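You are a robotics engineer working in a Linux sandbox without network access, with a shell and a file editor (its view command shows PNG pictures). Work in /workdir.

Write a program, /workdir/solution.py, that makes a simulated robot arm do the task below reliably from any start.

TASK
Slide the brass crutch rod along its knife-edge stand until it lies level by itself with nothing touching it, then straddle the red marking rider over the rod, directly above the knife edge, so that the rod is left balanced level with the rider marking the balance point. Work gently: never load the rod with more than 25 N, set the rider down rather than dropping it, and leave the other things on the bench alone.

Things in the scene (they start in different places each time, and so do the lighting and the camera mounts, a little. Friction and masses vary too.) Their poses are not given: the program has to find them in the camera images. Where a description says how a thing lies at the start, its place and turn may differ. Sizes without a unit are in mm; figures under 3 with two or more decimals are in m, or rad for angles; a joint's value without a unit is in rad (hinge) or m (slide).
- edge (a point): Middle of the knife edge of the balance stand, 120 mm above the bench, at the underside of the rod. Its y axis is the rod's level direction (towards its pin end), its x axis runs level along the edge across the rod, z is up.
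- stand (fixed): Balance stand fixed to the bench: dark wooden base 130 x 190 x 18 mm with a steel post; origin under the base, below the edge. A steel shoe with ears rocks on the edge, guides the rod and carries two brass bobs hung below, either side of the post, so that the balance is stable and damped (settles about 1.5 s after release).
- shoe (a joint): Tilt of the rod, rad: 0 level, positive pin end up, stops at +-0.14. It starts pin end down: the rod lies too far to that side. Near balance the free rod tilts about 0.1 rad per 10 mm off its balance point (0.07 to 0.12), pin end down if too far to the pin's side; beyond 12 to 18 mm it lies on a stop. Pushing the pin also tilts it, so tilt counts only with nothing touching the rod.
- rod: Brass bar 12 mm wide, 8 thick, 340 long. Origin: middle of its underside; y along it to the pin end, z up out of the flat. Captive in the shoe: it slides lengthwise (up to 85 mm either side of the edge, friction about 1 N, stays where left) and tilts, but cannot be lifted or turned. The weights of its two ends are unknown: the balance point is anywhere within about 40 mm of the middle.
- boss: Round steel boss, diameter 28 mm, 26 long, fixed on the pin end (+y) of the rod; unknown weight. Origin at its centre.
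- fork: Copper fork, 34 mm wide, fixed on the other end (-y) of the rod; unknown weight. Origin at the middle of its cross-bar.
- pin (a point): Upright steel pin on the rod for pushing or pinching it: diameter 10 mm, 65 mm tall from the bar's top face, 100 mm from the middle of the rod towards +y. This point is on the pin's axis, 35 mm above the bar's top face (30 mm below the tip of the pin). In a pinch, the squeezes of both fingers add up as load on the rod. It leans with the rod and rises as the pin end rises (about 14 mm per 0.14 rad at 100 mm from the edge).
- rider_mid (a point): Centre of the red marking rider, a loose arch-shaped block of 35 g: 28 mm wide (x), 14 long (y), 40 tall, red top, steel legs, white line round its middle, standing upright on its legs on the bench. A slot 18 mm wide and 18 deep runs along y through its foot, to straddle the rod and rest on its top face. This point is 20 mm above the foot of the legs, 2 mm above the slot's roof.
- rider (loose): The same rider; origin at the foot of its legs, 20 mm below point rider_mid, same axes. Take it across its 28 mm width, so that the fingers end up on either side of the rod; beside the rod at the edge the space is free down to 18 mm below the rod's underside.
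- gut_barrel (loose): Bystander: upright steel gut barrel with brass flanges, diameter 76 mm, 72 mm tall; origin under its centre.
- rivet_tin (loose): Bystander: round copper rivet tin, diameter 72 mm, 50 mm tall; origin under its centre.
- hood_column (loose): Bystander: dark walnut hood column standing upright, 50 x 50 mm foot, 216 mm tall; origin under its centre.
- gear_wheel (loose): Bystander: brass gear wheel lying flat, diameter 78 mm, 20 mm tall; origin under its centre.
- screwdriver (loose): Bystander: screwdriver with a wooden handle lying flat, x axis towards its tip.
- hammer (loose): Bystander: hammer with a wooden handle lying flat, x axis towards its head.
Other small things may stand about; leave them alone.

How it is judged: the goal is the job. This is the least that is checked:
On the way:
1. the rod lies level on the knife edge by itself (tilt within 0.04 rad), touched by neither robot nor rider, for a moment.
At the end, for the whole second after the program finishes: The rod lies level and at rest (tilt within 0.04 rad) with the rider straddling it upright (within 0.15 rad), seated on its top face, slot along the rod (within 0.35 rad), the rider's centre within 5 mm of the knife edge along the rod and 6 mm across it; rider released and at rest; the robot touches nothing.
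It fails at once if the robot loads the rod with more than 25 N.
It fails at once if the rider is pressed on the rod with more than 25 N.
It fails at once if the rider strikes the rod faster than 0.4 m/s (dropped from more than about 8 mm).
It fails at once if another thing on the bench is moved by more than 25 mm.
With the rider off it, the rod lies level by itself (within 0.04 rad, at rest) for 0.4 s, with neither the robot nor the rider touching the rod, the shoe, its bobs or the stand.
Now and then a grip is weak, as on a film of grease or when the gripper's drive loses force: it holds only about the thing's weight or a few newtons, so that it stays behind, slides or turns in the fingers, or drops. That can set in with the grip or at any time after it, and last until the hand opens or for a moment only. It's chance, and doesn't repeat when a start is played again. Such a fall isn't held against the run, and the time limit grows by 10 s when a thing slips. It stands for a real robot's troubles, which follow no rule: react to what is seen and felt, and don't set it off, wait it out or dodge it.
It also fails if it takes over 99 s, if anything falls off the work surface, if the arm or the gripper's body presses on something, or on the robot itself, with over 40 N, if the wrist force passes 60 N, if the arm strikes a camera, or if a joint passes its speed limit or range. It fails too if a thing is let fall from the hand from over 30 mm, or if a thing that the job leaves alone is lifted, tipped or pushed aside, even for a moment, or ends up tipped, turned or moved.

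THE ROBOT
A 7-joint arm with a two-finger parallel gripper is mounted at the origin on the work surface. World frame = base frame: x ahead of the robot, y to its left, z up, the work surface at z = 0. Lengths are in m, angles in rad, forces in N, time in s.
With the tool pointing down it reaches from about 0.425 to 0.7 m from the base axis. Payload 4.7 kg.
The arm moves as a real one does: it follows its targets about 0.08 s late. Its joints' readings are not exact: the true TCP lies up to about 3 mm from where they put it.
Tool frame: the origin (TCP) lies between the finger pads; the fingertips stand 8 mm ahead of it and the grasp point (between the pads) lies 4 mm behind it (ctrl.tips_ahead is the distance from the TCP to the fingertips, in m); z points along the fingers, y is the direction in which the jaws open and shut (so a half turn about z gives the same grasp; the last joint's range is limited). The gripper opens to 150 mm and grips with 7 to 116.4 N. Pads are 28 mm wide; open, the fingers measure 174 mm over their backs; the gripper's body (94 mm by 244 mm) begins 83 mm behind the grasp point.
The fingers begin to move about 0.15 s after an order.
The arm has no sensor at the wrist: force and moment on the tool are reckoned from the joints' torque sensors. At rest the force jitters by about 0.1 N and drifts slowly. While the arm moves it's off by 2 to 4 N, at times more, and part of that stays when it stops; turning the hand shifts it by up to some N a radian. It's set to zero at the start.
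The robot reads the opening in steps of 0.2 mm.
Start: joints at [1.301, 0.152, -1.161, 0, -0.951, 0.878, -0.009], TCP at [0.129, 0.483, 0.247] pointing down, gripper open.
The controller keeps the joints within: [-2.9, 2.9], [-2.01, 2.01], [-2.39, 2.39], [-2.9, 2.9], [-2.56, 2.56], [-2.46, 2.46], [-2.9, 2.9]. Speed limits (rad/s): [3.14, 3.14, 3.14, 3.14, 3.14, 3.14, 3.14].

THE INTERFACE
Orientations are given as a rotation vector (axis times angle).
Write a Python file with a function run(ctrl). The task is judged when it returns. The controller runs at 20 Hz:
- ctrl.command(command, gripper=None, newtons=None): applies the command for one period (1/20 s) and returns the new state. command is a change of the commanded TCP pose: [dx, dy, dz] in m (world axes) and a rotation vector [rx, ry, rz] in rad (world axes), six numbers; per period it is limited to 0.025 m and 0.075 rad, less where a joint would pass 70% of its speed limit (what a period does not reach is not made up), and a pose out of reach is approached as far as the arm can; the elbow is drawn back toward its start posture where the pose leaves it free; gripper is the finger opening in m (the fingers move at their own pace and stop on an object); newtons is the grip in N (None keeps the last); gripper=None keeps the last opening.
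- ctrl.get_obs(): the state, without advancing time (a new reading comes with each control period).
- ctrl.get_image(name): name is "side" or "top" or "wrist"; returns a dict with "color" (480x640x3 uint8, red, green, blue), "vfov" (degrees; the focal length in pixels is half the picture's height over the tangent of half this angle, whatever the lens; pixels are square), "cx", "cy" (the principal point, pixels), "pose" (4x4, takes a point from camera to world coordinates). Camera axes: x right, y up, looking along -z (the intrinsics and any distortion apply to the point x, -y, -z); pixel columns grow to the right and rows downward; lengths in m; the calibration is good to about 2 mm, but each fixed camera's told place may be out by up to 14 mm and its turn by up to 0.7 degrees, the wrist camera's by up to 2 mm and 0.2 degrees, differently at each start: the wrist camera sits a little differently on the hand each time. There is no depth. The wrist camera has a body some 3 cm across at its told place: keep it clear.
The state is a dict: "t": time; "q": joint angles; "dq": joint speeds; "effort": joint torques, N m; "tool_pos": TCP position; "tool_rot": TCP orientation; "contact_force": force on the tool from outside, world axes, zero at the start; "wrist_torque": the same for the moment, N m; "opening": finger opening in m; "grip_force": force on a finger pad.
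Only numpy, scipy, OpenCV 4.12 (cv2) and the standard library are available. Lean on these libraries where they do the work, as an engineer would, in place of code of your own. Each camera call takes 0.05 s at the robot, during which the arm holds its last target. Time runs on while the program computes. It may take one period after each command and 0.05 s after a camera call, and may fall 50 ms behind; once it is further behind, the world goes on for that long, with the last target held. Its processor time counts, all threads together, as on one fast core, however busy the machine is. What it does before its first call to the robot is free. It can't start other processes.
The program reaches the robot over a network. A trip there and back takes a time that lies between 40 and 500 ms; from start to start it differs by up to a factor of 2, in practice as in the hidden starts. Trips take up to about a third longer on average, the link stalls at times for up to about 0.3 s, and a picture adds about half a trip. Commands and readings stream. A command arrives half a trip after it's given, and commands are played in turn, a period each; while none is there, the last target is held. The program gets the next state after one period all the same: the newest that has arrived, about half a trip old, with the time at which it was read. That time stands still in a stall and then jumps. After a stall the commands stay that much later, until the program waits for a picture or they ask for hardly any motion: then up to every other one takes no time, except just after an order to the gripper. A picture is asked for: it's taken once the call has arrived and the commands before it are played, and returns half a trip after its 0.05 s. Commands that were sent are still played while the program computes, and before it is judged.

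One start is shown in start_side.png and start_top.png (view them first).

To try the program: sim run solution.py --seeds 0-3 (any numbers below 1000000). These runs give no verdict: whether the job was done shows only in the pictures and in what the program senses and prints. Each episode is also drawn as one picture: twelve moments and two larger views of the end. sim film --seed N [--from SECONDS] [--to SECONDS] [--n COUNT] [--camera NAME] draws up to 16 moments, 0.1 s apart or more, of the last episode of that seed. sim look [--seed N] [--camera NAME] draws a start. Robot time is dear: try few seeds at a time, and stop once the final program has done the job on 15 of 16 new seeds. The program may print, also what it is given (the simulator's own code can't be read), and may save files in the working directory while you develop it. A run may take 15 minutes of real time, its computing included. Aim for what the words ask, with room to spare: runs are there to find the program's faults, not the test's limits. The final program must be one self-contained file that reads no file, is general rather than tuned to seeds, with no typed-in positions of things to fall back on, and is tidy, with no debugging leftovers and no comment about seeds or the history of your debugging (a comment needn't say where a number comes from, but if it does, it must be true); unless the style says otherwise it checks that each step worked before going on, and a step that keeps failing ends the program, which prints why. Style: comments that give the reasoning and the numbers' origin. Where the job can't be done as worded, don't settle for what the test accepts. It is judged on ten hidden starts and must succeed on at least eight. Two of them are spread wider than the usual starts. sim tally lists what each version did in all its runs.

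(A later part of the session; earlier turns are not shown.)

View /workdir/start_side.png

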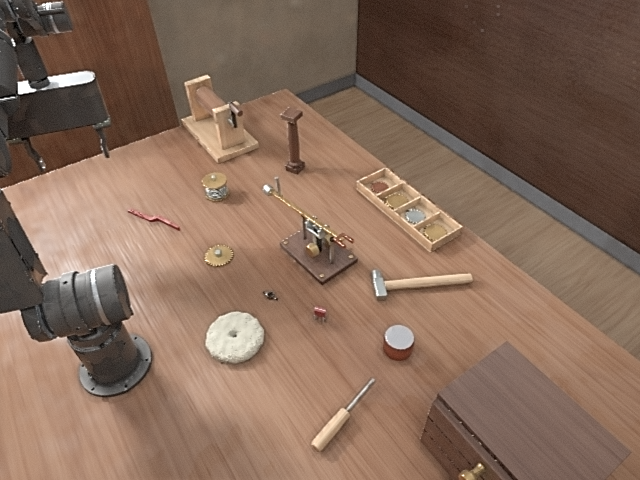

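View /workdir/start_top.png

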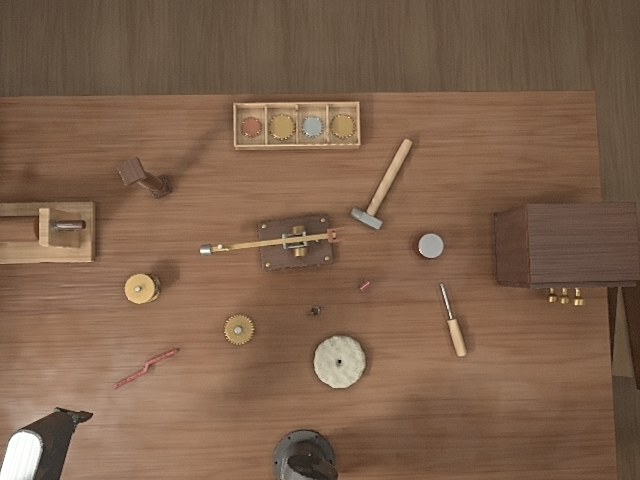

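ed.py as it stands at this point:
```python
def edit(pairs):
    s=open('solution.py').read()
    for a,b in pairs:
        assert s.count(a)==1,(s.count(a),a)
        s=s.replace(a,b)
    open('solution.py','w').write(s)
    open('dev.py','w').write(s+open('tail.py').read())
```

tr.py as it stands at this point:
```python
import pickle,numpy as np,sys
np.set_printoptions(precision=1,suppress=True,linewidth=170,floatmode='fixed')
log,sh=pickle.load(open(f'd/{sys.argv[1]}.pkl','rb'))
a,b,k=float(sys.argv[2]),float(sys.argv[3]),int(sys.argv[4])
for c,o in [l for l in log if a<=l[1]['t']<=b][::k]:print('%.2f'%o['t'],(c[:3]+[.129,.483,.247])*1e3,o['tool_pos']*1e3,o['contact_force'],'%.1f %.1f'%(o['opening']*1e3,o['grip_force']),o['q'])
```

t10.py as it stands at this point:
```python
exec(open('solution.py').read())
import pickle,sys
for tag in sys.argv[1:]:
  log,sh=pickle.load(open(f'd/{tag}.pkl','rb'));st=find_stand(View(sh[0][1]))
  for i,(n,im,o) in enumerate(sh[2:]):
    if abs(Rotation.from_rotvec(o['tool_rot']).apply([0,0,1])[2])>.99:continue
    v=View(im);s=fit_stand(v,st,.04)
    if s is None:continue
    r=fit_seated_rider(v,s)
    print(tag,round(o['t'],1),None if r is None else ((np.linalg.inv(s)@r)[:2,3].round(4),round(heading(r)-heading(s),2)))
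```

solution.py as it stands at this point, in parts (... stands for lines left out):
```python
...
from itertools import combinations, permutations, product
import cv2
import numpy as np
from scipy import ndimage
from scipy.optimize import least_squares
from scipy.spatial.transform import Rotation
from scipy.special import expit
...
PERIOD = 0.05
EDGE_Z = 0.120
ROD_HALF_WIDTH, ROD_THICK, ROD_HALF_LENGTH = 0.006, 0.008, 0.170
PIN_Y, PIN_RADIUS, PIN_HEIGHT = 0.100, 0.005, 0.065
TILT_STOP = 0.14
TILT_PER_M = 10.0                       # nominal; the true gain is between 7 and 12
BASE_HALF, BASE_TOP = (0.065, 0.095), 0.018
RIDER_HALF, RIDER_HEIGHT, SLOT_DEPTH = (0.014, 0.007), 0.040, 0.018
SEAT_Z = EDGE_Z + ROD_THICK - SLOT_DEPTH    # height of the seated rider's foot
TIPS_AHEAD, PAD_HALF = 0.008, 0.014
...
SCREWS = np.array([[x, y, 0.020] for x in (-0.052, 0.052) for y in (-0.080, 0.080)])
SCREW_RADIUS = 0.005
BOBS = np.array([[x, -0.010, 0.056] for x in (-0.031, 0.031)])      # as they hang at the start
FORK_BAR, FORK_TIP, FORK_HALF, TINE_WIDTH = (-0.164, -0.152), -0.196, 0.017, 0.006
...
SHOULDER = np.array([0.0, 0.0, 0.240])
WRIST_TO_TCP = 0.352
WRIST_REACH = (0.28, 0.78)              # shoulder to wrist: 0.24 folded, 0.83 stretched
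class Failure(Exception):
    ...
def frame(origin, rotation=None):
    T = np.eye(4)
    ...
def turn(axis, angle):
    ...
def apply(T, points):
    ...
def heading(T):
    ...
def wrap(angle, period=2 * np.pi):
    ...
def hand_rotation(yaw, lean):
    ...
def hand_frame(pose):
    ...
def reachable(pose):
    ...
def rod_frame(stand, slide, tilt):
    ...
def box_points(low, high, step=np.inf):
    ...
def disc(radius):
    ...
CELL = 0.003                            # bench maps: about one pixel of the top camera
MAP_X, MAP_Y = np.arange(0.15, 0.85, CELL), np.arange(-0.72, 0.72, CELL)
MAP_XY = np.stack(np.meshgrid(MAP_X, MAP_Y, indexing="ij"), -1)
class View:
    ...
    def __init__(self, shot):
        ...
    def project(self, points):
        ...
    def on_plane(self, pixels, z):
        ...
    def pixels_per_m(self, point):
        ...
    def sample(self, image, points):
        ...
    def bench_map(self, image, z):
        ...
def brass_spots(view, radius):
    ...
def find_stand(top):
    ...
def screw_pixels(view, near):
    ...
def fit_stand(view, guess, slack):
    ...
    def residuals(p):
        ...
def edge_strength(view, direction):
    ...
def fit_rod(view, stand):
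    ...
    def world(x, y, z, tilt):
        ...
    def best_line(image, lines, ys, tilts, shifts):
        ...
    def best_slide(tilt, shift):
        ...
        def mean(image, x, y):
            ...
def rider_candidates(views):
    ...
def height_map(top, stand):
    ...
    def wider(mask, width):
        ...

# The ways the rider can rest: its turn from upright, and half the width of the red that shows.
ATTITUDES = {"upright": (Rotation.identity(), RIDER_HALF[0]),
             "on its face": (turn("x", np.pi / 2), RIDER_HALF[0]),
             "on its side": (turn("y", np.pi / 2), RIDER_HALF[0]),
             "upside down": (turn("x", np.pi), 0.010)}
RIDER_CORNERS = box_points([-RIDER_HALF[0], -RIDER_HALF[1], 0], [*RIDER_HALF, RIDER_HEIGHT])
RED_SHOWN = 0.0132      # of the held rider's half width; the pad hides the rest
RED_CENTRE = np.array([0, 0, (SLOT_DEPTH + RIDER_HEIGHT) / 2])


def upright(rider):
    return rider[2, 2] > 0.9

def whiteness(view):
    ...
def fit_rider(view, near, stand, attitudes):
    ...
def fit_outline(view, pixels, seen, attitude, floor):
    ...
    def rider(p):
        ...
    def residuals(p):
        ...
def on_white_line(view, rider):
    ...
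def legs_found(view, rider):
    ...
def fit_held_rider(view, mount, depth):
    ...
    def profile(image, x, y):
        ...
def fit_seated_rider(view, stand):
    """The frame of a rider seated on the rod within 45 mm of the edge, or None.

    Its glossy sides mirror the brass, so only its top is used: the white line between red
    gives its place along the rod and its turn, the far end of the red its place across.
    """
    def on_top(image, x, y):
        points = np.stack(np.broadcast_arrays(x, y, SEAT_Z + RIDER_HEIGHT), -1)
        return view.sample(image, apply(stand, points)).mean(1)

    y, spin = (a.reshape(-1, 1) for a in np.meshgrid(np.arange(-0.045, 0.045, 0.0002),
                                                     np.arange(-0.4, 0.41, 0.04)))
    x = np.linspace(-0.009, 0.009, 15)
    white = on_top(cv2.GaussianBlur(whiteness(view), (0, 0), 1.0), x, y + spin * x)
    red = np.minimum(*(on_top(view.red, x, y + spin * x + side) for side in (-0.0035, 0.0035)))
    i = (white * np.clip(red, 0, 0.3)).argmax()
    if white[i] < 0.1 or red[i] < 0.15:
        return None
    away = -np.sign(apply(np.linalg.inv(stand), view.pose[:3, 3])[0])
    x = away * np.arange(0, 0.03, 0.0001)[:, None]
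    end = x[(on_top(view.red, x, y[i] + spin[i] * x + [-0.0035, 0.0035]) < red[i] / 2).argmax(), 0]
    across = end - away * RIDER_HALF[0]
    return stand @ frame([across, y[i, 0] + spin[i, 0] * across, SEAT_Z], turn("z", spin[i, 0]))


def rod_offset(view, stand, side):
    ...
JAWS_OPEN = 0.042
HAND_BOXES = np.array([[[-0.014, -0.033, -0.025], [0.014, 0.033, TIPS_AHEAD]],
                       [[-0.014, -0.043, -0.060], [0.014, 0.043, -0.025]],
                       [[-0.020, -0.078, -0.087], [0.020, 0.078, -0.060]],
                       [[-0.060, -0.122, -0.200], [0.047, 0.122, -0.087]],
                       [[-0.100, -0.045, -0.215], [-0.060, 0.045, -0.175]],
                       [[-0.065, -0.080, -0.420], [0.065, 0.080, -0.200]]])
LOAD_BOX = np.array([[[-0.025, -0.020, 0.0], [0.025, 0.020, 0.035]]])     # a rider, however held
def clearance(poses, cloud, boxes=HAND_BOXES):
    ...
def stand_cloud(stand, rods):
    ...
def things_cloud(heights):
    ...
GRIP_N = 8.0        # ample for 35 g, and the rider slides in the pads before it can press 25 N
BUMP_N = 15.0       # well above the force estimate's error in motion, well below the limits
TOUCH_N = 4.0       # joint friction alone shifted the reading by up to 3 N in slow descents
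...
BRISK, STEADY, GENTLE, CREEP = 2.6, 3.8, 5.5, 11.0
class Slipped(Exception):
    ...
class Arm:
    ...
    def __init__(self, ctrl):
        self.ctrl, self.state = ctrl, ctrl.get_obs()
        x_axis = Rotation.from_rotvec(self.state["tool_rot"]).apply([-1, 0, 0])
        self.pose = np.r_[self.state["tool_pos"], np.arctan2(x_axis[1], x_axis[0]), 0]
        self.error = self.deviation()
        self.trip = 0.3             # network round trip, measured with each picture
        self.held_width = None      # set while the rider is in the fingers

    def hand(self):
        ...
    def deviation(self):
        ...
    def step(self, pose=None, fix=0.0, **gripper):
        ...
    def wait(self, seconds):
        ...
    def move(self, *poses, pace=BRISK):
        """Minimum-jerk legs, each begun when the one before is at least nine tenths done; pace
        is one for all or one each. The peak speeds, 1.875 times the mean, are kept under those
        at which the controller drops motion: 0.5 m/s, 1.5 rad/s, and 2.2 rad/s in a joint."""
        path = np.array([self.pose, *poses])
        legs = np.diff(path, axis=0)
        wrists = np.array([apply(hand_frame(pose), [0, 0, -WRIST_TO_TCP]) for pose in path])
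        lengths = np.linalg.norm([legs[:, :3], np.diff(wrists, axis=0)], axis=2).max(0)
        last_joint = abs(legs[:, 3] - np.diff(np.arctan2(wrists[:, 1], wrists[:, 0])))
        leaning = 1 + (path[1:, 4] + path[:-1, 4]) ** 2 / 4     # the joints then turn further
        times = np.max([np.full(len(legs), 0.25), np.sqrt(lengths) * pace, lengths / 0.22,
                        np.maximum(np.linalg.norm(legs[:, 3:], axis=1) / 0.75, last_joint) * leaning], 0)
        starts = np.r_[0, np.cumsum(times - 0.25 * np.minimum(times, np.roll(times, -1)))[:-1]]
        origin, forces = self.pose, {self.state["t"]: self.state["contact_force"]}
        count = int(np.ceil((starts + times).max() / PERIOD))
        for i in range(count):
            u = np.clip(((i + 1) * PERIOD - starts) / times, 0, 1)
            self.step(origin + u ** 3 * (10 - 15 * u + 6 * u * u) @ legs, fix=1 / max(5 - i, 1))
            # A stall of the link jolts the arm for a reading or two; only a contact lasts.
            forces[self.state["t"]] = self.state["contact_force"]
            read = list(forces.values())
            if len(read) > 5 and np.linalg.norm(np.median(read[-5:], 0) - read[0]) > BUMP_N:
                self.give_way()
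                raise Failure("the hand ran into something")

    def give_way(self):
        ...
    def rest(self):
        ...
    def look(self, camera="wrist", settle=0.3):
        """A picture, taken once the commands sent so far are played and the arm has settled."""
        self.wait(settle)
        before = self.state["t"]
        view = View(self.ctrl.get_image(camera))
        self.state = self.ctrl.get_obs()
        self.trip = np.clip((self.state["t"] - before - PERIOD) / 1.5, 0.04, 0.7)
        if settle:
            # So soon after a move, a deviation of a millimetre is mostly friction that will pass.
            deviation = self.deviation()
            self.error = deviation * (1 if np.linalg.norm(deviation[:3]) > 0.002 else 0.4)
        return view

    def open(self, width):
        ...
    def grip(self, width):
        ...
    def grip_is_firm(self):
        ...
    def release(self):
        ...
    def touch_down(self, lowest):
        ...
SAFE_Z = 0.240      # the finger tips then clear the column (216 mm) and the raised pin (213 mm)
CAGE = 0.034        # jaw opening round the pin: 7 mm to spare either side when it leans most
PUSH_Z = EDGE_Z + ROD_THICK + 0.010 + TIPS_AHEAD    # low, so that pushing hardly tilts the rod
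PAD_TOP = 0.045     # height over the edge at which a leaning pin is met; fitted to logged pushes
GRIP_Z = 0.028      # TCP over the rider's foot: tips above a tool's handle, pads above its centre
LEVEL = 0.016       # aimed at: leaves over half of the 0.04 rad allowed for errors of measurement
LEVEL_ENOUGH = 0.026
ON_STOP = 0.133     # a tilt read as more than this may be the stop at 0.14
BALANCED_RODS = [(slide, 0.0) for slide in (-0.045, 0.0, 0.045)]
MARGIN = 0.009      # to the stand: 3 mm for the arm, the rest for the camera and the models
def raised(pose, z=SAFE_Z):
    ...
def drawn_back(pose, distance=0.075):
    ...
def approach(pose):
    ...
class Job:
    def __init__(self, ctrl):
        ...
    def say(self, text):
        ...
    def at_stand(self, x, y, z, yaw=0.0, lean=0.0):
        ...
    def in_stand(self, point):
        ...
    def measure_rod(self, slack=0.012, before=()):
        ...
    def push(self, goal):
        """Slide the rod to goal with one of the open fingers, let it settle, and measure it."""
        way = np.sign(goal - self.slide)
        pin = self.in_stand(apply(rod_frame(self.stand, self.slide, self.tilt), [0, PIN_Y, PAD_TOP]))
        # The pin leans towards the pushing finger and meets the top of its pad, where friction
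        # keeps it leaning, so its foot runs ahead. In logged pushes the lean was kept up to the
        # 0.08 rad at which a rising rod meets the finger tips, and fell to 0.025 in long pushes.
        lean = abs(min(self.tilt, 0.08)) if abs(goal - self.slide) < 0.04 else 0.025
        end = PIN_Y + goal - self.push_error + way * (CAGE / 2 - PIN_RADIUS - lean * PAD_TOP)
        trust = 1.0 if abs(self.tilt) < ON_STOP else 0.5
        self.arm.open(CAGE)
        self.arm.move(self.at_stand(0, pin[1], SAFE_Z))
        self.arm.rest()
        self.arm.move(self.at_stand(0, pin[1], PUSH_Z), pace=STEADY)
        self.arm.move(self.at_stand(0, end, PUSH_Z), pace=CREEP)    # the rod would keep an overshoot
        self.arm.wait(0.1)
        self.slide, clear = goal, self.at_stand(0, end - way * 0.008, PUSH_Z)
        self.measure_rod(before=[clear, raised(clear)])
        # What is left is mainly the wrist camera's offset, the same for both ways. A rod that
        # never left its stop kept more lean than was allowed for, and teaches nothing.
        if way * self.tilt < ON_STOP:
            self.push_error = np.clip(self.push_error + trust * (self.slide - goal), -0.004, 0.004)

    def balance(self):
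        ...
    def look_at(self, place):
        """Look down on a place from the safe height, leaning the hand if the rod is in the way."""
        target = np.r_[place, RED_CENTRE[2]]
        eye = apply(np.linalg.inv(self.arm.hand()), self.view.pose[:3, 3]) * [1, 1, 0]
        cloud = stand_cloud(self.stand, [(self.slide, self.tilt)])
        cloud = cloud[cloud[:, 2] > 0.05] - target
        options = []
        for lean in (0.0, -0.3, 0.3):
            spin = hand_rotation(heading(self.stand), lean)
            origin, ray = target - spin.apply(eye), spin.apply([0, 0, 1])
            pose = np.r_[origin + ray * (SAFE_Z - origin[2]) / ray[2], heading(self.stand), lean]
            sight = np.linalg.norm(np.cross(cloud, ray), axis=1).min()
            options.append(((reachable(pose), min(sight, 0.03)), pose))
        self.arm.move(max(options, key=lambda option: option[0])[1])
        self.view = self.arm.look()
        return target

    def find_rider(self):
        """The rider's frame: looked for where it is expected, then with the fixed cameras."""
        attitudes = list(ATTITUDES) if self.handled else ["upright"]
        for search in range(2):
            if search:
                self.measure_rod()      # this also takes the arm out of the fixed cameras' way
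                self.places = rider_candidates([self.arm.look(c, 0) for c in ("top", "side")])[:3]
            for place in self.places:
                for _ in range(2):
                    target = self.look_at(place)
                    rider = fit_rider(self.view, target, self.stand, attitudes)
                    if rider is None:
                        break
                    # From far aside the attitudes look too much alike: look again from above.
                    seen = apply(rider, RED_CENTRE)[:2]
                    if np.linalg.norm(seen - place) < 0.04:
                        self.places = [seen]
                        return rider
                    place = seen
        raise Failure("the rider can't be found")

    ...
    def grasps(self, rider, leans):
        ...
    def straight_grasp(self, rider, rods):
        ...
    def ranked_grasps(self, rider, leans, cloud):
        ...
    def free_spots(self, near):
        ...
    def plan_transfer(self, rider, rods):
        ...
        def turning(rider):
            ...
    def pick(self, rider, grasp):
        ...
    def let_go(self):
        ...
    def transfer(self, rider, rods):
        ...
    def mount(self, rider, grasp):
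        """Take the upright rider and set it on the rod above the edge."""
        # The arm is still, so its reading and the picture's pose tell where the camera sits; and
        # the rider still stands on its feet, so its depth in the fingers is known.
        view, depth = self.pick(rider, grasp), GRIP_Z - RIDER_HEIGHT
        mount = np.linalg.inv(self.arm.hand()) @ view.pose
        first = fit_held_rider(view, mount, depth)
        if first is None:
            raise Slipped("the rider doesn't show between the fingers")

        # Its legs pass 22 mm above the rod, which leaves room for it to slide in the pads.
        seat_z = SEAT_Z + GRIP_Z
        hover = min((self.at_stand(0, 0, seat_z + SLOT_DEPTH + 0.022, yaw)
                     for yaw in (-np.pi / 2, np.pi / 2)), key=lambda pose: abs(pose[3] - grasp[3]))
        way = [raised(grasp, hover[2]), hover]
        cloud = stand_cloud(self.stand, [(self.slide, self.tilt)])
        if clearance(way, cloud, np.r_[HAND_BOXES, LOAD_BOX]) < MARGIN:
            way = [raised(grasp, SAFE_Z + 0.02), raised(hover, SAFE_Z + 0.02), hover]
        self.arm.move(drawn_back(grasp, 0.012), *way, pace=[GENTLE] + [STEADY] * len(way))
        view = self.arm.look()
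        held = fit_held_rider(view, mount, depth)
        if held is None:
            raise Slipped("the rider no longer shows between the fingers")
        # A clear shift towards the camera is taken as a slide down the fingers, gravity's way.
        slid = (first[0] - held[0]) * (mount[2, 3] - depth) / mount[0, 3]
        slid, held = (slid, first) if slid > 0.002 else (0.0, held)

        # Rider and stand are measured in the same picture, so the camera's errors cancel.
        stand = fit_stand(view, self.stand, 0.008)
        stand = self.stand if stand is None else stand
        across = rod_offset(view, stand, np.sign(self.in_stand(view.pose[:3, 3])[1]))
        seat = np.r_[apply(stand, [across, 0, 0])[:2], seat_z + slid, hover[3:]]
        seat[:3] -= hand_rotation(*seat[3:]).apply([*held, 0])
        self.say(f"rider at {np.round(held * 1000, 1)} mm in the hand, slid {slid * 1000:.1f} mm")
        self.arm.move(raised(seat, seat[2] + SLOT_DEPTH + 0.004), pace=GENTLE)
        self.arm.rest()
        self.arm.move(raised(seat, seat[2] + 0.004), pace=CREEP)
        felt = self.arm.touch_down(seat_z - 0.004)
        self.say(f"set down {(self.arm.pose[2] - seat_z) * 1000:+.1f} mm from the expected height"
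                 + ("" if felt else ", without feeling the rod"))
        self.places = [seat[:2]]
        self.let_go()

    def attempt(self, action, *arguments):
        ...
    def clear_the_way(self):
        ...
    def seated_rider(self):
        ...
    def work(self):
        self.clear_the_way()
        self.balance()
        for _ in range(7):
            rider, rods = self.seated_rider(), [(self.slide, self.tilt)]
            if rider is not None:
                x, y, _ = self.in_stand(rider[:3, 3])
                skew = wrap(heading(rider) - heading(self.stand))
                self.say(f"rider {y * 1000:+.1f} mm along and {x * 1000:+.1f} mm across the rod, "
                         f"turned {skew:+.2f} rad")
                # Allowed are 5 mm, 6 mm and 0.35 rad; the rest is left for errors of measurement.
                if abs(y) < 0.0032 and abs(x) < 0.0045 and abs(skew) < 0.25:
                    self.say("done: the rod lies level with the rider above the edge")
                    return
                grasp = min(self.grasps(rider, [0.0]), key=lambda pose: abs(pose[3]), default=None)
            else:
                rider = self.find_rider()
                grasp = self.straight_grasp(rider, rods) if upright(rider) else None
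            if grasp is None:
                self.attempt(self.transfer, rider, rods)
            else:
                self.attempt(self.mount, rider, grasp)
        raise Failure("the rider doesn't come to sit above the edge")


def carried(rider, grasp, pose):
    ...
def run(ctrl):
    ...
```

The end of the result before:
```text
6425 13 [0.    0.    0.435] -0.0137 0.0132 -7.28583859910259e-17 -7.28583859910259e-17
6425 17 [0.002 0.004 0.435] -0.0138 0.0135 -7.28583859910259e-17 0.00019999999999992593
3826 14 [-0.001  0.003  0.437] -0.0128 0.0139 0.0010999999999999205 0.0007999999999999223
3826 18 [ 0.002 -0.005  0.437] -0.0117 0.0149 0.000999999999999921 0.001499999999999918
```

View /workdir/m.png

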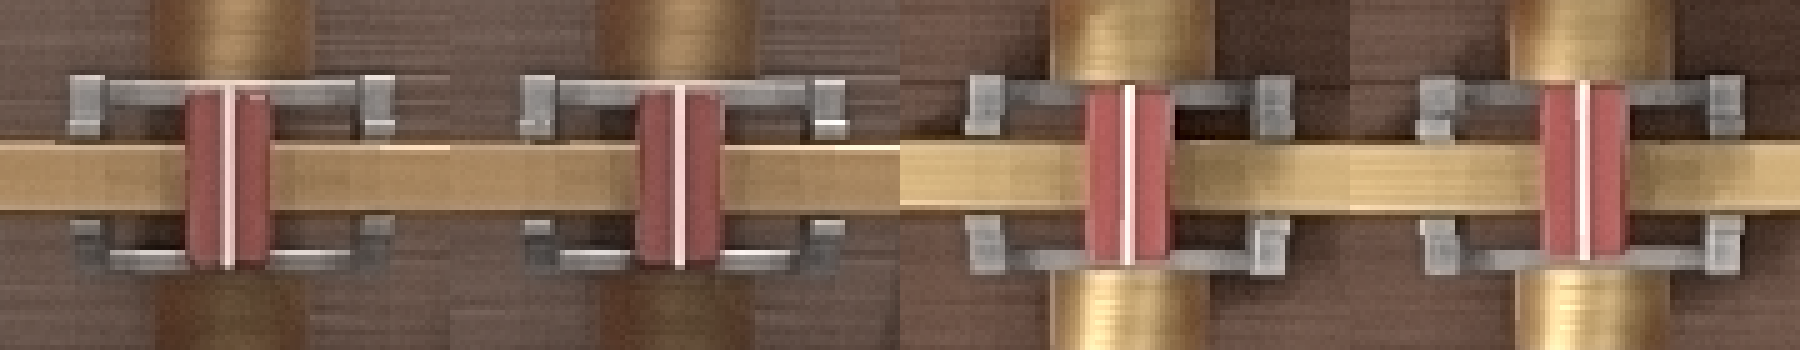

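```bash
cd /workdir; python3 - <<'E'
from ed import edit
edit([("across = end - away * RIDER_HALF[0]","across = end - away * RED_SHOWN"),
("# of the held rider's half width; the pad hides the rest","# how much of the top's 14 mm half width reads as red in wrist pictures"),
("abs(x) < 0.0045","abs(x) < 0.005")])
E
cat > fall.py <<'E'

def _balance(self):
    if getattr(self,'did',0): return
    self.did=1
    r=self.find_rider();a=self.arm
    if MODE=='drop':
        g=self.straight_grasp(r,[(self.slide,self.tilt)]);self.pick(r,g);a.move(raised(g,.15));a.pose=a.pose
        p=a.pose
        for i in range(8):
            a.held_width=None;a.step(p+np.array([.003,.005,0,.03,.02])*i,**({'gripper':.042} if i==3 else {}))
        a.wait(.5);self.places=[a.pose[:2]];self.let_go()
    else:
        rr=r if MODE=='face' else r@frame([0,0,0],turn('z',np.pi/2))
        g=min(self.grasps(rr,[-np.pi/4,np.pi/4]),key=lambda p:-clearance(approach(p),stand_cloud(self.stand,[(self.slide,self.tilt)]))+abs(p[3])*.001)
        a.open(.042);a.move(approach(g)[0]);a.rest();a.move(*approach(g)[1:],pace=STEADY);a.rest();a.grip(.028 if MODE=='face' else .014)
        d=g*[1,1,1,1,-1];d[:2]=self.free_spots(g[:2])[0];d[2]=0;d[2]=max(.02,-apply(carried(r,g,d),RIDER_CORNERS)[:,2].min())
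        a.move(raised(g,.11),raised(d,.11));a.rest();a.move(raised(d,d[2]+.002),pace=GENTLE);a.wait(.4);self.let_go();self.places=[d[:2]];self.handled=True
    self.say('--- toppled')
Job.balance=_balance;Job.clear_the_way=lambda s:None
LEVEL_ENOUGH=1
def _mount(self,r,g):
    self.say(f'would mount {r[:3,3]}');raise Failure('test over')
Job.mount=_mount
_fr=Job.find_rider
def fr(s):
    r=_fr(s);s.say(f'found {r[:3,3].round(3)} up {r[2,:3].round(1)} head {r[:2,2].round(1)}');return r
Job.find_rider=fr
E
for m in face:13 side:14 drop:17; do (cat dev.py; echo "MODE='${m%:*}'"; cat fall.py) > f.py; sim run f.py --seeds ${m#*:}; done
```

```text
seed 13: ran (52.69 s, 0.64 s of it while the program computed)
  peaks (forces smoothed over 0.04 s; joint_speed as a share of its limit): {'wrist_N': 6.51, 'joint_speed': 0.72}
  printed:
    [  3.4 s] rod at +55.2 mm, tilt -0.143 rad
    [  6.3 s] found [ 0.411 -0.303  0.   ] up [0. 0. 1.] head [0. 0.]
    [ 21.4 s] --- toppled
    [ 24.7 s] found [ 0.44  -0.29   0.007] up [0. 1. 0.] head [0. 1.]
    [ 24.7 s] righting the rider
    [ 48.5 s] rod at +55.2 mm, tilt -0.146 rad
    [ 51.3 s] found [ 0.45  -0.278  0.   ] up [0. 0. 1.] head [0. 0.]
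    [ 51.3 s] would mount [ 0.44958037 -0.27829781  0.        ]
    giving up: test over
    tag 4750 maxF 11.3 trip 0.08
seed 13 drawn, picture: /workdir/pics/film_13_13.png
1 run
seed 14: ran (96.54 s, 0.97 s of it while the program computed)
  peaks (forces smoothed over 0.04 s; joint_speed as a share of its limit): {'wrist_N': 9.37, 'joint_speed': 0.7}
  printed:
    [  3.5 s] rod at +69.9 mm, tilt -0.142 rad
    [  6.3 s] found [ 0.354 -0.329  0.   ] up [0. 0. 1.] head [0. 0.]
    [ 19.7 s] --- toppled
    [ 23.6 s] rod at +69.9 mm, tilt -0.141 rad
    [ 26.5 s] found [ 0.338 -0.322  0.014] up [-1.  0.  0.] head [1.  0.3]
    [ 26.5 s] righting the rider
    [ 44.1 s] found [ 0.379 -0.274  0.014] up [-1.  0.  0.] head [-0.9 -0.4]
    [ 44.1 s] righting the rider
    [ 65.7 s] rod at +69.6 mm, tilt -0.141 rad
    [ 68.4 s] found [ 0.383 -0.275  0.014] up [-1.  0.  0.] head [0.4 0.9]
    [ 68.4 s] righting the rider
    [ 92.4 s] rod at +70.2 mm, tilt -0.143 rad
    [ 95.1 s] found [ 0.393 -0.253  0.   ] up [0. 0. 1.] head [0. 0.]
    [ 95.1 s] would mount [ 0.39286464 -0.2526508   0.        ]
    giving up: test over
    tag 0560 maxF 9.6 trip 0.07
seed 14 drawn, picture: /workdir/pics/film_14_14.png
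1 run
seed 17: ran (45.38 s, 0.62 s of it while the program computed)
  peaks (forces smoothed over 0.04 s; joint_speed as a share of its limit): {'wrist_N': 7.37, 'joint_speed': 0.66}
  printed:
    [  3.4 s] rod at +59.1 mm, tilt -0.142 rad
    [  6.0 s] found [ 0.392 -0.295  0.   ] up [0. 0. 1.] head [0. 0.]
    [ 15.2 s] --- toppled
    [ 18.8 s] found [ 0.428 -0.22   0.007] up [0. 1. 0.] head [0.2 1. ]
    [ 18.8 s] righting the rider
    [ 41.6 s] rod at +59.1 mm, tilt -0.143 rad
    [ 43.9 s] found [ 0.44  -0.205  0.   ] up [0. 0. 1.] head [0. 0.]
    [ 43.9 s] would mount [ 0.440248   -0.20501168  0.        ]
    giving up: test over
    tag 3990 maxF 10.8 trip 0.08
seed 17 drawn, picture: /workdir/pics/film_15_17.png
1 run
```

```bash
cd /workdir; python3 - <<'E'
import pickle,cv2,numpy as np
I=[]
for tag in ['4750','0560']:
  log,sh=pickle.load(open(f'd/{tag}.pkl','rb'))
  for i,(n,im,o) in enumerate(sh):
    if n=='wrist' and i>3 and o['tool_pos'][1]<-.1:
      a=im['color'][60:320,180:460,::-1].copy();cv2.putText(a,f"{tag} {i} t={o['t']:.1f}",(5,20),0,.6,(255,255,255),2);I.append(a)
      print(tag,i,o['t'],o['tool_pos'].round(3),o['q'].round(2))
while len(I)%5:I.append(I[0]*0)
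cv2.imwrite('m.png',cv2.resize(np.vstack([np.hstack(I[i:i+5]) for i in range(0,len(I),5)]),None,fx=1.35,fy=1.35))
E
python3 tr.py 4750 24.7 47 10 | cut -c1-130
```

View /workdir/m.png

```text
4750 4 24.7167 [ 0.238 -0.2    0.24 ] [-0.71 -0.36 -1.6  -0.   -1.17  0.72 -0.52]
4750 5 32.8083 [ 0.44  -0.262  0.02 ] [ 0.1   0.28 -1.89 -0.84 -0.79  0.43  2.09]
4750 6 46.0167 [ 0.608 -0.197  0.24 ] [-0.32  0.56 -0.69 -0.   -0.79  1.1  -0.13]
4750 10 51.2583 [ 0.386 -0.231  0.24 ] [-0.55  0.02 -1.31 -0.   -1.    0.82 -0.36]
0560 4 21.4083 [ 0.543 -0.242  0.24 ] [-0.43  0.42 -0.87 -0.   -0.84  1.01 -0.72]
0560 8 26.475 [ 0.281 -0.301  0.239] [-0.83 -0.09 -1.41 -0.   -1.03  0.79 -1.12]
0560 9 33.8833 [ 0.366 -0.312  0.02 ] [-0.32  0.8  -1.09 -0.46 -0.86  1.04 -0.64]
0560 10 44.0917 [ 0.157 -0.322  0.24 ] [-1.13 -0.23 -1.52  0.   -1.09  0.76 -1.43]
0560 11 50.9667 [ 0.353 -0.285  0.02 ] [-1.43  0.18 -1.99  0.79 -0.85  0.46 -2.17]
0560 12 63.175 [ 0.614 -0.315  0.24 ] [-0.63  0.48 -0.85  0.24 -0.75  0.88 -0.89]
0560 16 68.3833 [ 0.308 -0.244  0.24 ] [-0.68 -0.14 -1.45 -0.   -1.05  0.78 -0.97]
0560 17 77.45 [ 0.392 -0.25   0.02 ] [ 0.07  0.39 -1.72 -0.7  -0.86  0.6   2.25]
0560 18 90.3083 [ 0.57  -0.207  0.24 ] [-0.35  0.46 -0.83 -0.   -0.83  1.02 -0.64]
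0560 22 95.0917 [ 0.305 -0.252  0.24 ] [-0.7  -0.13 -1.44 -0.   -1.05  0.78 -0.99]
24.89 [ 238.3 -200.6  240.5] [ 238.8 -200.1  239.8] [ 3.2  2.0 -0.8] 42.1 0.0 [-0.7 -0.4 -1.6 -0.0 -1.2  0.7 -0.5]
25.39 [ 249.9 -200.9  240.6] [ 244.0 -201.2  241.2] [ 2.1  2.1 -0.6] 42.1 0.0 [-0.7 -0.4 -1.6  0.0 -1.2  0.7 -0.5]
25.89 [ 301.6 -203.4  240.6] [ 285.3 -202.9  242.4] [ 3.3  3.2 -1.0] 42.1 0.0 [-0.7 -0.4 -1.7  0.0 -1.1  0.6 -0.2]
26.38 [ 374.9 -206.8  240.6] [ 352.9 -205.1  243.5] [1.7 4.0 1.4] 42.1 0.0 [-0.2 -0.5 -1.8 -0.3 -1.0  0.5  0.8]
26.89 [ 427.7 -209.3  240.6] [ 417.5 -202.7  236.6] [ 4.8  2.6 -0.8] 42.1 0.0 [ 0.2 -0.2 -1.7 -0.7 -1.0  0.6  1.6]
27.38 [ 440.2 -209.9  240.6] [ 442.5 -205.7  237.8] [ 5.2  3.9 -0.9] 42.1 0.0 [ 0.2  0.0 -1.6 -0.8 -1.0  0.7  1.8]
27.88 [ 440.2 -209.9  240.6] [ 440.1 -209.4  239.8] [ 4.9  3.9 -0.8] 42.1 0.0 [ 0.2  0.0 -1.6 -0.8 -1.0  0.7  1.8]
28.38 [ 440.9 -209.3  240.2] [ 438.5 -210.2  240.0] [ 4.8  2.4 -0.3] 42.1 0.0 [ 0.2  0.0 -1.6 -0.8 -1.0  0.7  1.8]
28.88 [ 441.9 -208.6  191.5] [ 442.4 -210.0  217.4] [3.9 1.9 0.6] 42.1 0.0 [ 0.2  0.0 -1.6 -0.8 -1.0  0.7  1.8]
29.38 [ 441.9 -208.6   98.8] [ 445.7 -205.6  121.9] [5.1 1.9 0.6] 42.1 0.0 [ 0.2  0.1 -1.8 -0.8 -0.9  0.6  2.0]
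29.89 [ 441.8 -214.0   67.7] [ 442.0 -208.8   72.1] [5.9 2.5 1.2] 42.1 0.0 [ 0.2  0.2 -1.8 -0.8 -0.9  0.5  2.1]
30.39 [ 441.6 -240.3   41.5] [ 440.2 -238.2   43.8] [6.1 3.5 1.4] 42.1 0.0 [ 0.2  0.2 -1.9 -0.8 -0.8  0.5  2.1]
30.88 [ 441.6 -240.4   41.3] [ 441.1 -240.6   40.7] [ 5.2  2.7 -0.5] 42.1 0.0 [ 0.1  0.2 -1.9 -0.8 -0.8  0.5  2.1]
31.38 [ 440.6 -248.0   34.0] [ 441.6 -240.5   38.2] [4.6 2.5 1.3] 42.1 0.0 [ 0.1  0.3 -1.9 -0.8 -0.8  0.5  2.1]
31.89 [ 440.4 -261.7   20.3] [ 439.3 -261.1   20.9] [5.2 3.6 1.5] 42.1 0.0 [ 0.1  0.3 -1.9 -0.8 -0.8  0.4  2.1]
32.39 [ 440.4 -261.7   20.3] [ 438.7 -264.1   19.6] [4.8 3.7 0.0] 40.4 0.0 [ 0.1  0.3 -1.9 -0.8 -0.8  0.4  2.1]
33.05 [ 440.4 -258.8   23.2] [ 440.4 -261.3   19.6] [5.2 2.0 0.1] 27.9 8.0 [ 0.1  0.3 -1.9 -0.8 -0.8  0.4  2.1]
33.56 [ 440.6 -245.2   36.8] [ 438.4 -252.0   28.1] [ 4.9  0.6 -2.9] 27.7 8.0 [ 0.1  0.3 -1.9 -0.8 -0.8  0.4  2.1]
34.05 [ 440.9 -210.2   71.8] [ 441.0 -216.7   64.4] [ 5.6  1.1 -2.0] 27.7 8.0 [ 0.2  0.2 -1.8 -0.8 -0.9  0.5  2.1]
34.56 [ 438.5 -215.5   73.8] [ 437.6 -210.9   73.1] [ 6.2  3.6 -0.7] 27.7 8.0 [ 0.2  0.2 -1.8 -0.7 -0.9  0.5  2.0]
35.06 [ 429.8 -240.4   75.6] [ 425.4 -231.5   73.9] [ 4.4  3.1 -0.1] 27.7 8.0 [-0.1  0.2 -1.7 -0.5 -0.9  0.5  1.8]
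35.56 [ 417.0 -276.6   78.3] [ 417.1 -264.2   79.3] [ 5.9  2.0 -0.1] 27.7 8.0 [-0.6  0.2 -1.5 -0.0 -0.9  0.6  1.4]
36.06 [ 405.7 -308.4   80.6] [ 400.0 -306.2   80.4] [ 4.9 -0.4 -1.0] 27.7 8.0 [-1.0  0.3 -1.5  0.4 -0.9  0.7  1.1]
36.55 [ 400.5 -323.3   81.7] [ 396.3 -331.8   83.7] [ 3.0 -2.8 -0.8] 27.7 8.0 [-1.2  0.4 -1.5  0.6 -0.9  0.7  1.0]
37.06 [ 415.1 -310.2   66.9] [ 403.8 -317.5   76.1] [ 1.3 -1.8  1.0] 27.7 8.0 [-1.3  0.4 -1.5  0.7 -0.9  0.7  1.0]
37.56 [ 438.5 -288.0   43.3] [ 438.3 -285.6   45.0] [ 0.8 -3.3 -1.1] 27.7 8.0 [-1.2  0.5 -1.6  0.7 -0.9  0.7  1.0]
38.06 [ 438.5 -288.0   32.7] [ 437.6 -287.9   32.4] [ 2.2 -1.9  0.2] 27.7 8.0 [-1.2  0.5 -1.6  0.7 -0.8  0.6  1.0]
38.56 [ 438.5 -288.0   30.2] [ 437.9 -288.0   30.2] [ 4.1 -2.3  0.5] 27.7 8.0 [-1.2  0.5 -1.6  0.7 -0.8  0.6  1.0]
39.06 [ 438.5 -288.0   27.6] [ 438.0 -288.1   27.8] [ 3.6 -3.1  1.1] 27.7 8.0 [-1.2  0.5 -1.6  0.7 -0.8  0.6  1.0]
39.55 [ 438.8 -287.8   28.3] [ 438.1 -288.2   27.3] [ 2.3 -1.7  2.9] 28.6 0.0 [-1.2  0.5 -1.6  0.7 -0.8  0.6  1.0]
40.06 [ 433.3 -293.0   35.8] [ 438.3 -288.3   26.7] [ 3.2 -1.7 -0.6] 42.1 0.0 [-1.2  0.5 -1.6  0.7 -0.8  0.6  1.0]
40.56 [ 421.7 -304.0   51.9] [ 427.7 -297.5   41.7] [ 4.7 -1.3  0.3] 42.1 0.0 [-1.2  0.5 -1.6  0.7 -0.9  0.7  1.0]
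41.06 [ 400.3 -324.3   94.8] [ 407.6 -316.8   73.3] [ 3.5 -1.8 -0.5] 42.1 0.0 [-1.3  0.4 -1.5  0.7 -0.9  0.7  1.0]
41.55 [ 400.3 -324.3  217.3] [ 399.9 -321.3  137.0] [ 3.4 -1.1 -2.1] 42.1 0.0 [-1.3  0.4 -1.4  0.7 -0.9  0.8  1.1]
42.06 [ 400.7 -324.1  240.7] [ 399.5 -320.6  239.0] [ 4.2 -2.8  0.3] 42.1 0.0 [-1.3  0.3 -1.3  0.7 -1.0  0.9  1.2]
42.56 [ 411.6 -317.4  240.7] [ 400.0 -326.7  242.5] [-0.5 -3.1 -0.4] 42.1 0.0 [-1.3  0.3 -1.2  0.7 -1.0  0.9  1.2]
43.06 [ 444.2 -297.4  240.7] [ 424.6 -309.6  240.7] [ 3.1 -2.4 -1.0] 42.1 0.0 [-1.1  0.4 -1.0  0.6 -1.0  1.0  1.2]
43.56 [ 493.8 -267.0  240.7] [ 467.4 -283.3  240.1] [ 3.5 -1.2 -0.2] 42.1 0.0 [-0.9  0.6 -0.7  0.4 -0.9  1.2  1.0]
44.05 [ 546.4 -234.7  240.7] [ 520.2 -249.9  239.6] [ 3.9 -0.7  1.0] 42.1 0.0 [-0.6  0.7 -0.5  0.2 -0.9  1.3  0.6]
44.56 [ 586.5 -210.0  240.7] [ 572.7 -211.2  239.2] [ 2.5  0.3 -0.2] 42.1 0.0 [-0.4  0.7 -0.5  0.0 -0.8  1.3  0.2]
45.05 [ 605.1 -198.6  240.7] [ 601.3 -193.0  239.3] [3.1 0.5 0.7] 42.1 0.0 [-0.3  0.6 -0.6  0.0 -0.8  1.1 -0.1]
45.55 [ 607.3 -197.3  240.7] [ 607.3 -194.9  240.0] [2.7 2.3 0.2] 42.1 0.0 [-0.3  0.6 -0.7  0.0 -0.8  1.1 -0.1]
46.33 [ 603.9 -186.2  240.7] [ 604.9 -196.7  239.8] [3.7 2.3 0.3] 42.1 0.0 [-0.3  0.6 -0.7 -0.0 -0.8  1.1 -0.1]
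46.82 [572.7 -69.7 240.7] [ 582.7 -126.1  241.1] [4.5 0.6 0.7] 42.1 0.0 [-0.2  0.3 -1.0 -0.0 -0.8  0.9 -0.0]
```

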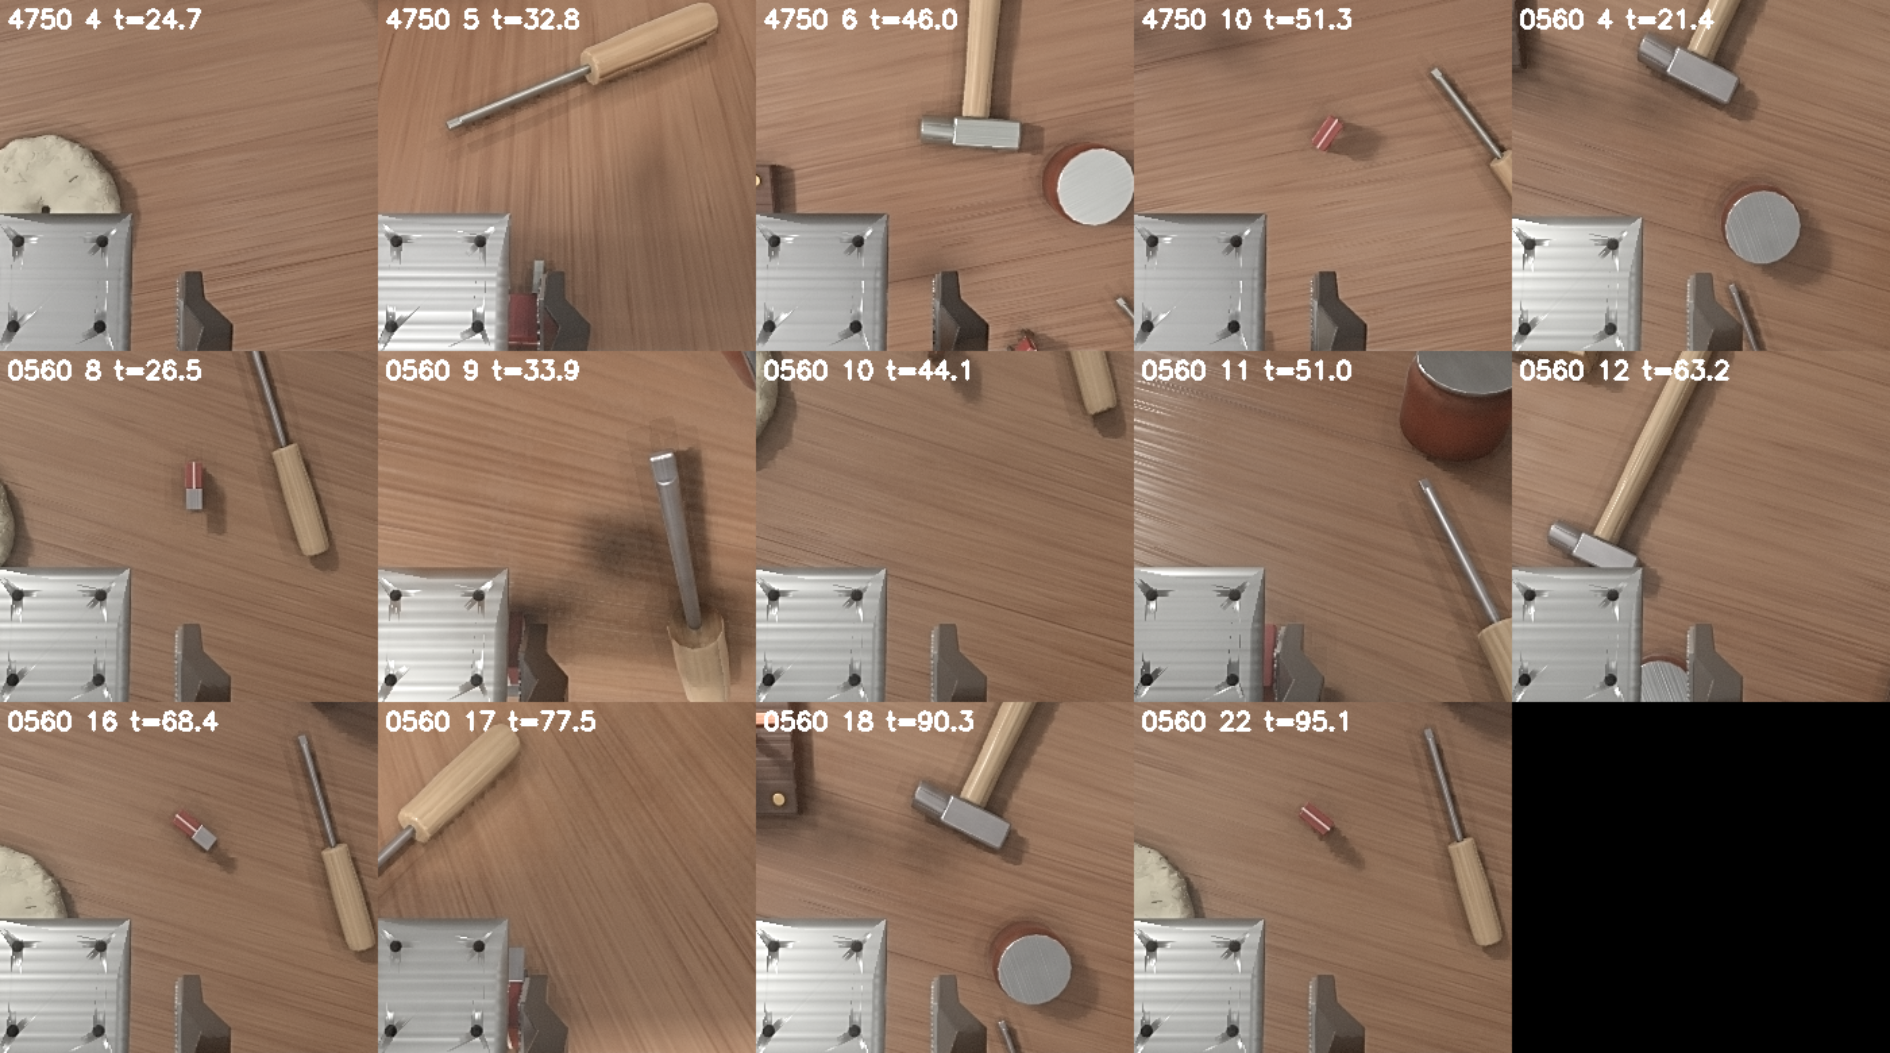

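```bash
cd /workdir; python3 - <<'E'
from ed import edit
edit([
("        eye = apply(np.linalg.inv(self.arm.hand()), self.view.pose[:3, 3]) * [1, 1, 0]\n","        eye = self.arm.mount[:3, 3] * [1, 1, 0]\n"),
("        self.held_width = None      # set while the rider is in the fingers\n","        self.held_width = None      # set while the rider is in the fingers\n        self.mount = None           # the wrist camera's frame in the hand's, as of its last picture\n"),
('''        if settle:
''','''        if camera == "wrist":
            self.mount = np.linalg.inv(self.hand()) @ view.pose
        if settle:
'''),
('''        # The arm is still, so its reading and the picture's pose tell where the camera sits; and
        # the rider still stands on its feet, so its depth in the fingers is known.
''','''        # For this picture the arm is quite still, so it gives the camera's mount best; and the
        # rider stands on its feet, so its depth in the fingers is known.
'''),
("        mount = np.linalg.inv(self.arm.hand()) @ view.pose\n","        mount = self.arm.mount\n"),
("slid = (first[0] - held[0]) * (mount[2, 3] - depth) / mount[0, 3]","slid = (first[0] - held[0]) * (depth - mount[2, 3]) / (held[0] - mount[0, 3])"),
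('''            # A stall of the link jolts the arm for a reading or two; only a contact lasts.
''','''            # A stall of the link jolts the arm for a reading or two, and turning the hand makes
            # the estimate drift. Only a contact both comes quickly and lasts.
'''),
("            read = list(forces.values())\n","            read = list(forces.values())[-14:]\n"),
('''        self.arm.move(self.at_stand(0, pin[1], SAFE_Z))
        self.arm.rest()
        self.arm.move(self.at_stand(0, pin[1], PUSH_Z), pace=STEADY)
        self.arm.move(self.at_stand(0, end, PUSH_Z), pace=CREEP)    # the rod would keep an overshoot
        self.arm.wait(0.1)
        self.slide, clear = goal, self.at_stand(0, end - way * 0.008, PUSH_Z)
''','''        self.arm.move(raised(astride(pin[1])))
        self.arm.rest()
        self.arm.move(astride(pin[1]), pace=STEADY)
        self.arm.move(astride(end), pace=CREEP)         # the rod would keep any overshoot
        self.arm.wait(0.1)
        self.slide, clear = goal, astride(end - way * 0.008)
'''),
('''        trust = 1.0 if abs(self.tilt) < ON_STOP else 0.5
''','''        trust = 1.0 if abs(self.tilt) < ON_STOP else 0.5
        # At the end of its reach the arm draws its wrist in; the pads still face along the rod.
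        drawn_in = not all(reachable(self.at_stand(0, y, SAFE_Z)) for y in (pin[1], end))

        def astride(y):
            return self.at_stand(0, y, PUSH_Z, lean=-0.2 * drawn_in)

'''),
("grasp = min(self.grasps(rider, [0.0]), key=lambda pose: abs(pose[3]), default=None)","grasp = min((self.at_stand(0, y, SEAT_Z + GRIP_Z, yaw)\n                             for yaw in (-np.pi / 2, np.pi / 2)), key=lambda pose: abs(pose[3]))"),
("np.linalg.norm(seen - place) < 0.04","np.linalg.norm(seen - place) < 0.05"),
])
E
(cat dev.py; echo "MODE='side'"; cat fall.py) > f.py; sim run f.py --seeds 14; sim run dev.py --seeds 37,50,59
```

```text
seed 14: ran (41.91 s, 0.53 s of it while the program computed)
  peaks (forces smoothed over 0.04 s; joint_speed as a share of its limit): {'wrist_N': 9.54, 'joint_speed': 0.45}
  printed:
    [  3.4 s] rod at +69.9 mm, tilt -0.146 rad
    [  6.3 s] found [ 0.354 -0.329  0.   ] up [0. 0. 1.] head [0. 0.]
    [ 19.7 s] --- toppled
    [ 22.0 s] found [ 0.342 -0.32   0.014] up [-1.  0.  0.] head [1.  0.3]
    [ 22.0 s] righting the rider
    [ 40.5 s] found [ 0.37  -0.288  0.   ] up [0. 0. 1.] head [0. 0.]
    [ 40.5 s] would mount [ 0.37036452 -0.28796745  0.        ]
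    giving up: test over
    tag 0560 maxF 10.1 trip 0.07
seed 14 drawn, picture: /workdir/pics/film_16_14.png
1 run
seed 37: ran (52.44 s, 0.69 s of it while the program computed)
  peaks (forces smoothed over 0.04 s; joint_speed as a share of its limit): {'wrist_N': 9.36, 'joint_speed': 0.48}
  printed:
    [  3.5 s] rod at +62.7 mm, tilt -0.144 rad
    [ 13.0 s] rod at +2.7 mm, tilt +0.146 rad
    [ 22.0 s] rod at +28.2 mm, tilt +0.034 rad
    [ 29.6 s] rod at +30.3 mm, tilt +0.014 rad
    [ 30.4 s] rod at +29.1 mm, tilt +0.013 rad
    [ 42.4 s] rider at [-0.9 -0.1] mm in the hand, slid 0.0 mm
    [ 46.3 s] set down -0.5 mm from the expected height
    [ 51.0 s] rod at +30.3 mm, tilt +0.017 rad
    [ 51.0 s] rider +0.2 mm along and +0.6 mm across the rod, turned +0.00 rad
    [ 51.0 s] done: the rod lies level with the rider above the edge
    tag 4940 maxF 9.9 trip 0.07
seed 50: ran (52.8 s, 0.74 s of it while the program computed)
  peaks (forces smoothed over 0.04 s; joint_speed as a share of its limit): {'wrist_N': 7.48, 'joint_speed': 0.43}
  printed:
    [  3.3 s] rod at +59.1 mm, tilt -0.141 rad
    [ 13.3 s] rod at -6.0 mm, tilt -0.112 rad
    [ 21.4 s] rod at -12.3 mm, tilt -0.056 rad
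    [ 29.7 s] rod at -19.5 mm, tilt +0.006 rad
    [ 30.6 s] rod at -19.2 mm, tilt +0.005 rad
    [ 42.8 s] rider at [ 0.3 -1.6] mm in the hand, slid 0.0 mm
    [ 46.7 s] set down -0.5 mm from the expected height
    [ 51.3 s] rod at -19.5 mm, tilt +0.006 rad
    [ 51.3 s] rider +1.0 mm along and +0.3 mm across the rod, turned -0.00 rad
    [ 51.3 s] done: the rod lies level with the rider above the edge
    tag 5491 maxF 10.3 trip 0.08
seed 59: ran (70.03 s, 1.0 s of it while the program computed)
  peaks (forces smoothed over 0.04 s; joint_speed as a share of its limit): {'wrist_N': 8.5, 'joint_speed': 0.45}
  printed:
    [  3.9 s] rod at +57.6 mm, tilt -0.141 rad
    [  5.9 s] moving the rider to a free place
    [ 32.2 s] rod at -5.1 mm, tilt -0.140 rad
    [ 40.1 s] rod at -25.5 mm, tilt -0.061 rad
    [ 47.4 s] rod at -31.2 mm, tilt -0.011 rad
    [ 48.2 s] rod at -31.5 mm, tilt -0.011 rad
    [ 60.5 s] rider at [0.3 0.1] mm in the hand, slid 0.0 mm
    [ 64.2 s] set down -0.4 mm from the expected height
    [ 68.5 s] rod at -30.9 mm, tilt -0.011 rad
    [ 68.5 s] rider -0.0 mm along and +0.9 mm across the rod, turned +0.00 rad
    [ 68.5 s] done: the rod lies level with the rider above the edge
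    tag 3504 maxF 10.9 trip 0.06
seed 37 drawn, picture: /workdir/pics/film_19_37.png
seed 50 drawn, picture: /workdir/pics/film_19_50.png
seed 59 drawn, picture: /workdir/pics/film_19_59.png
3 run
```

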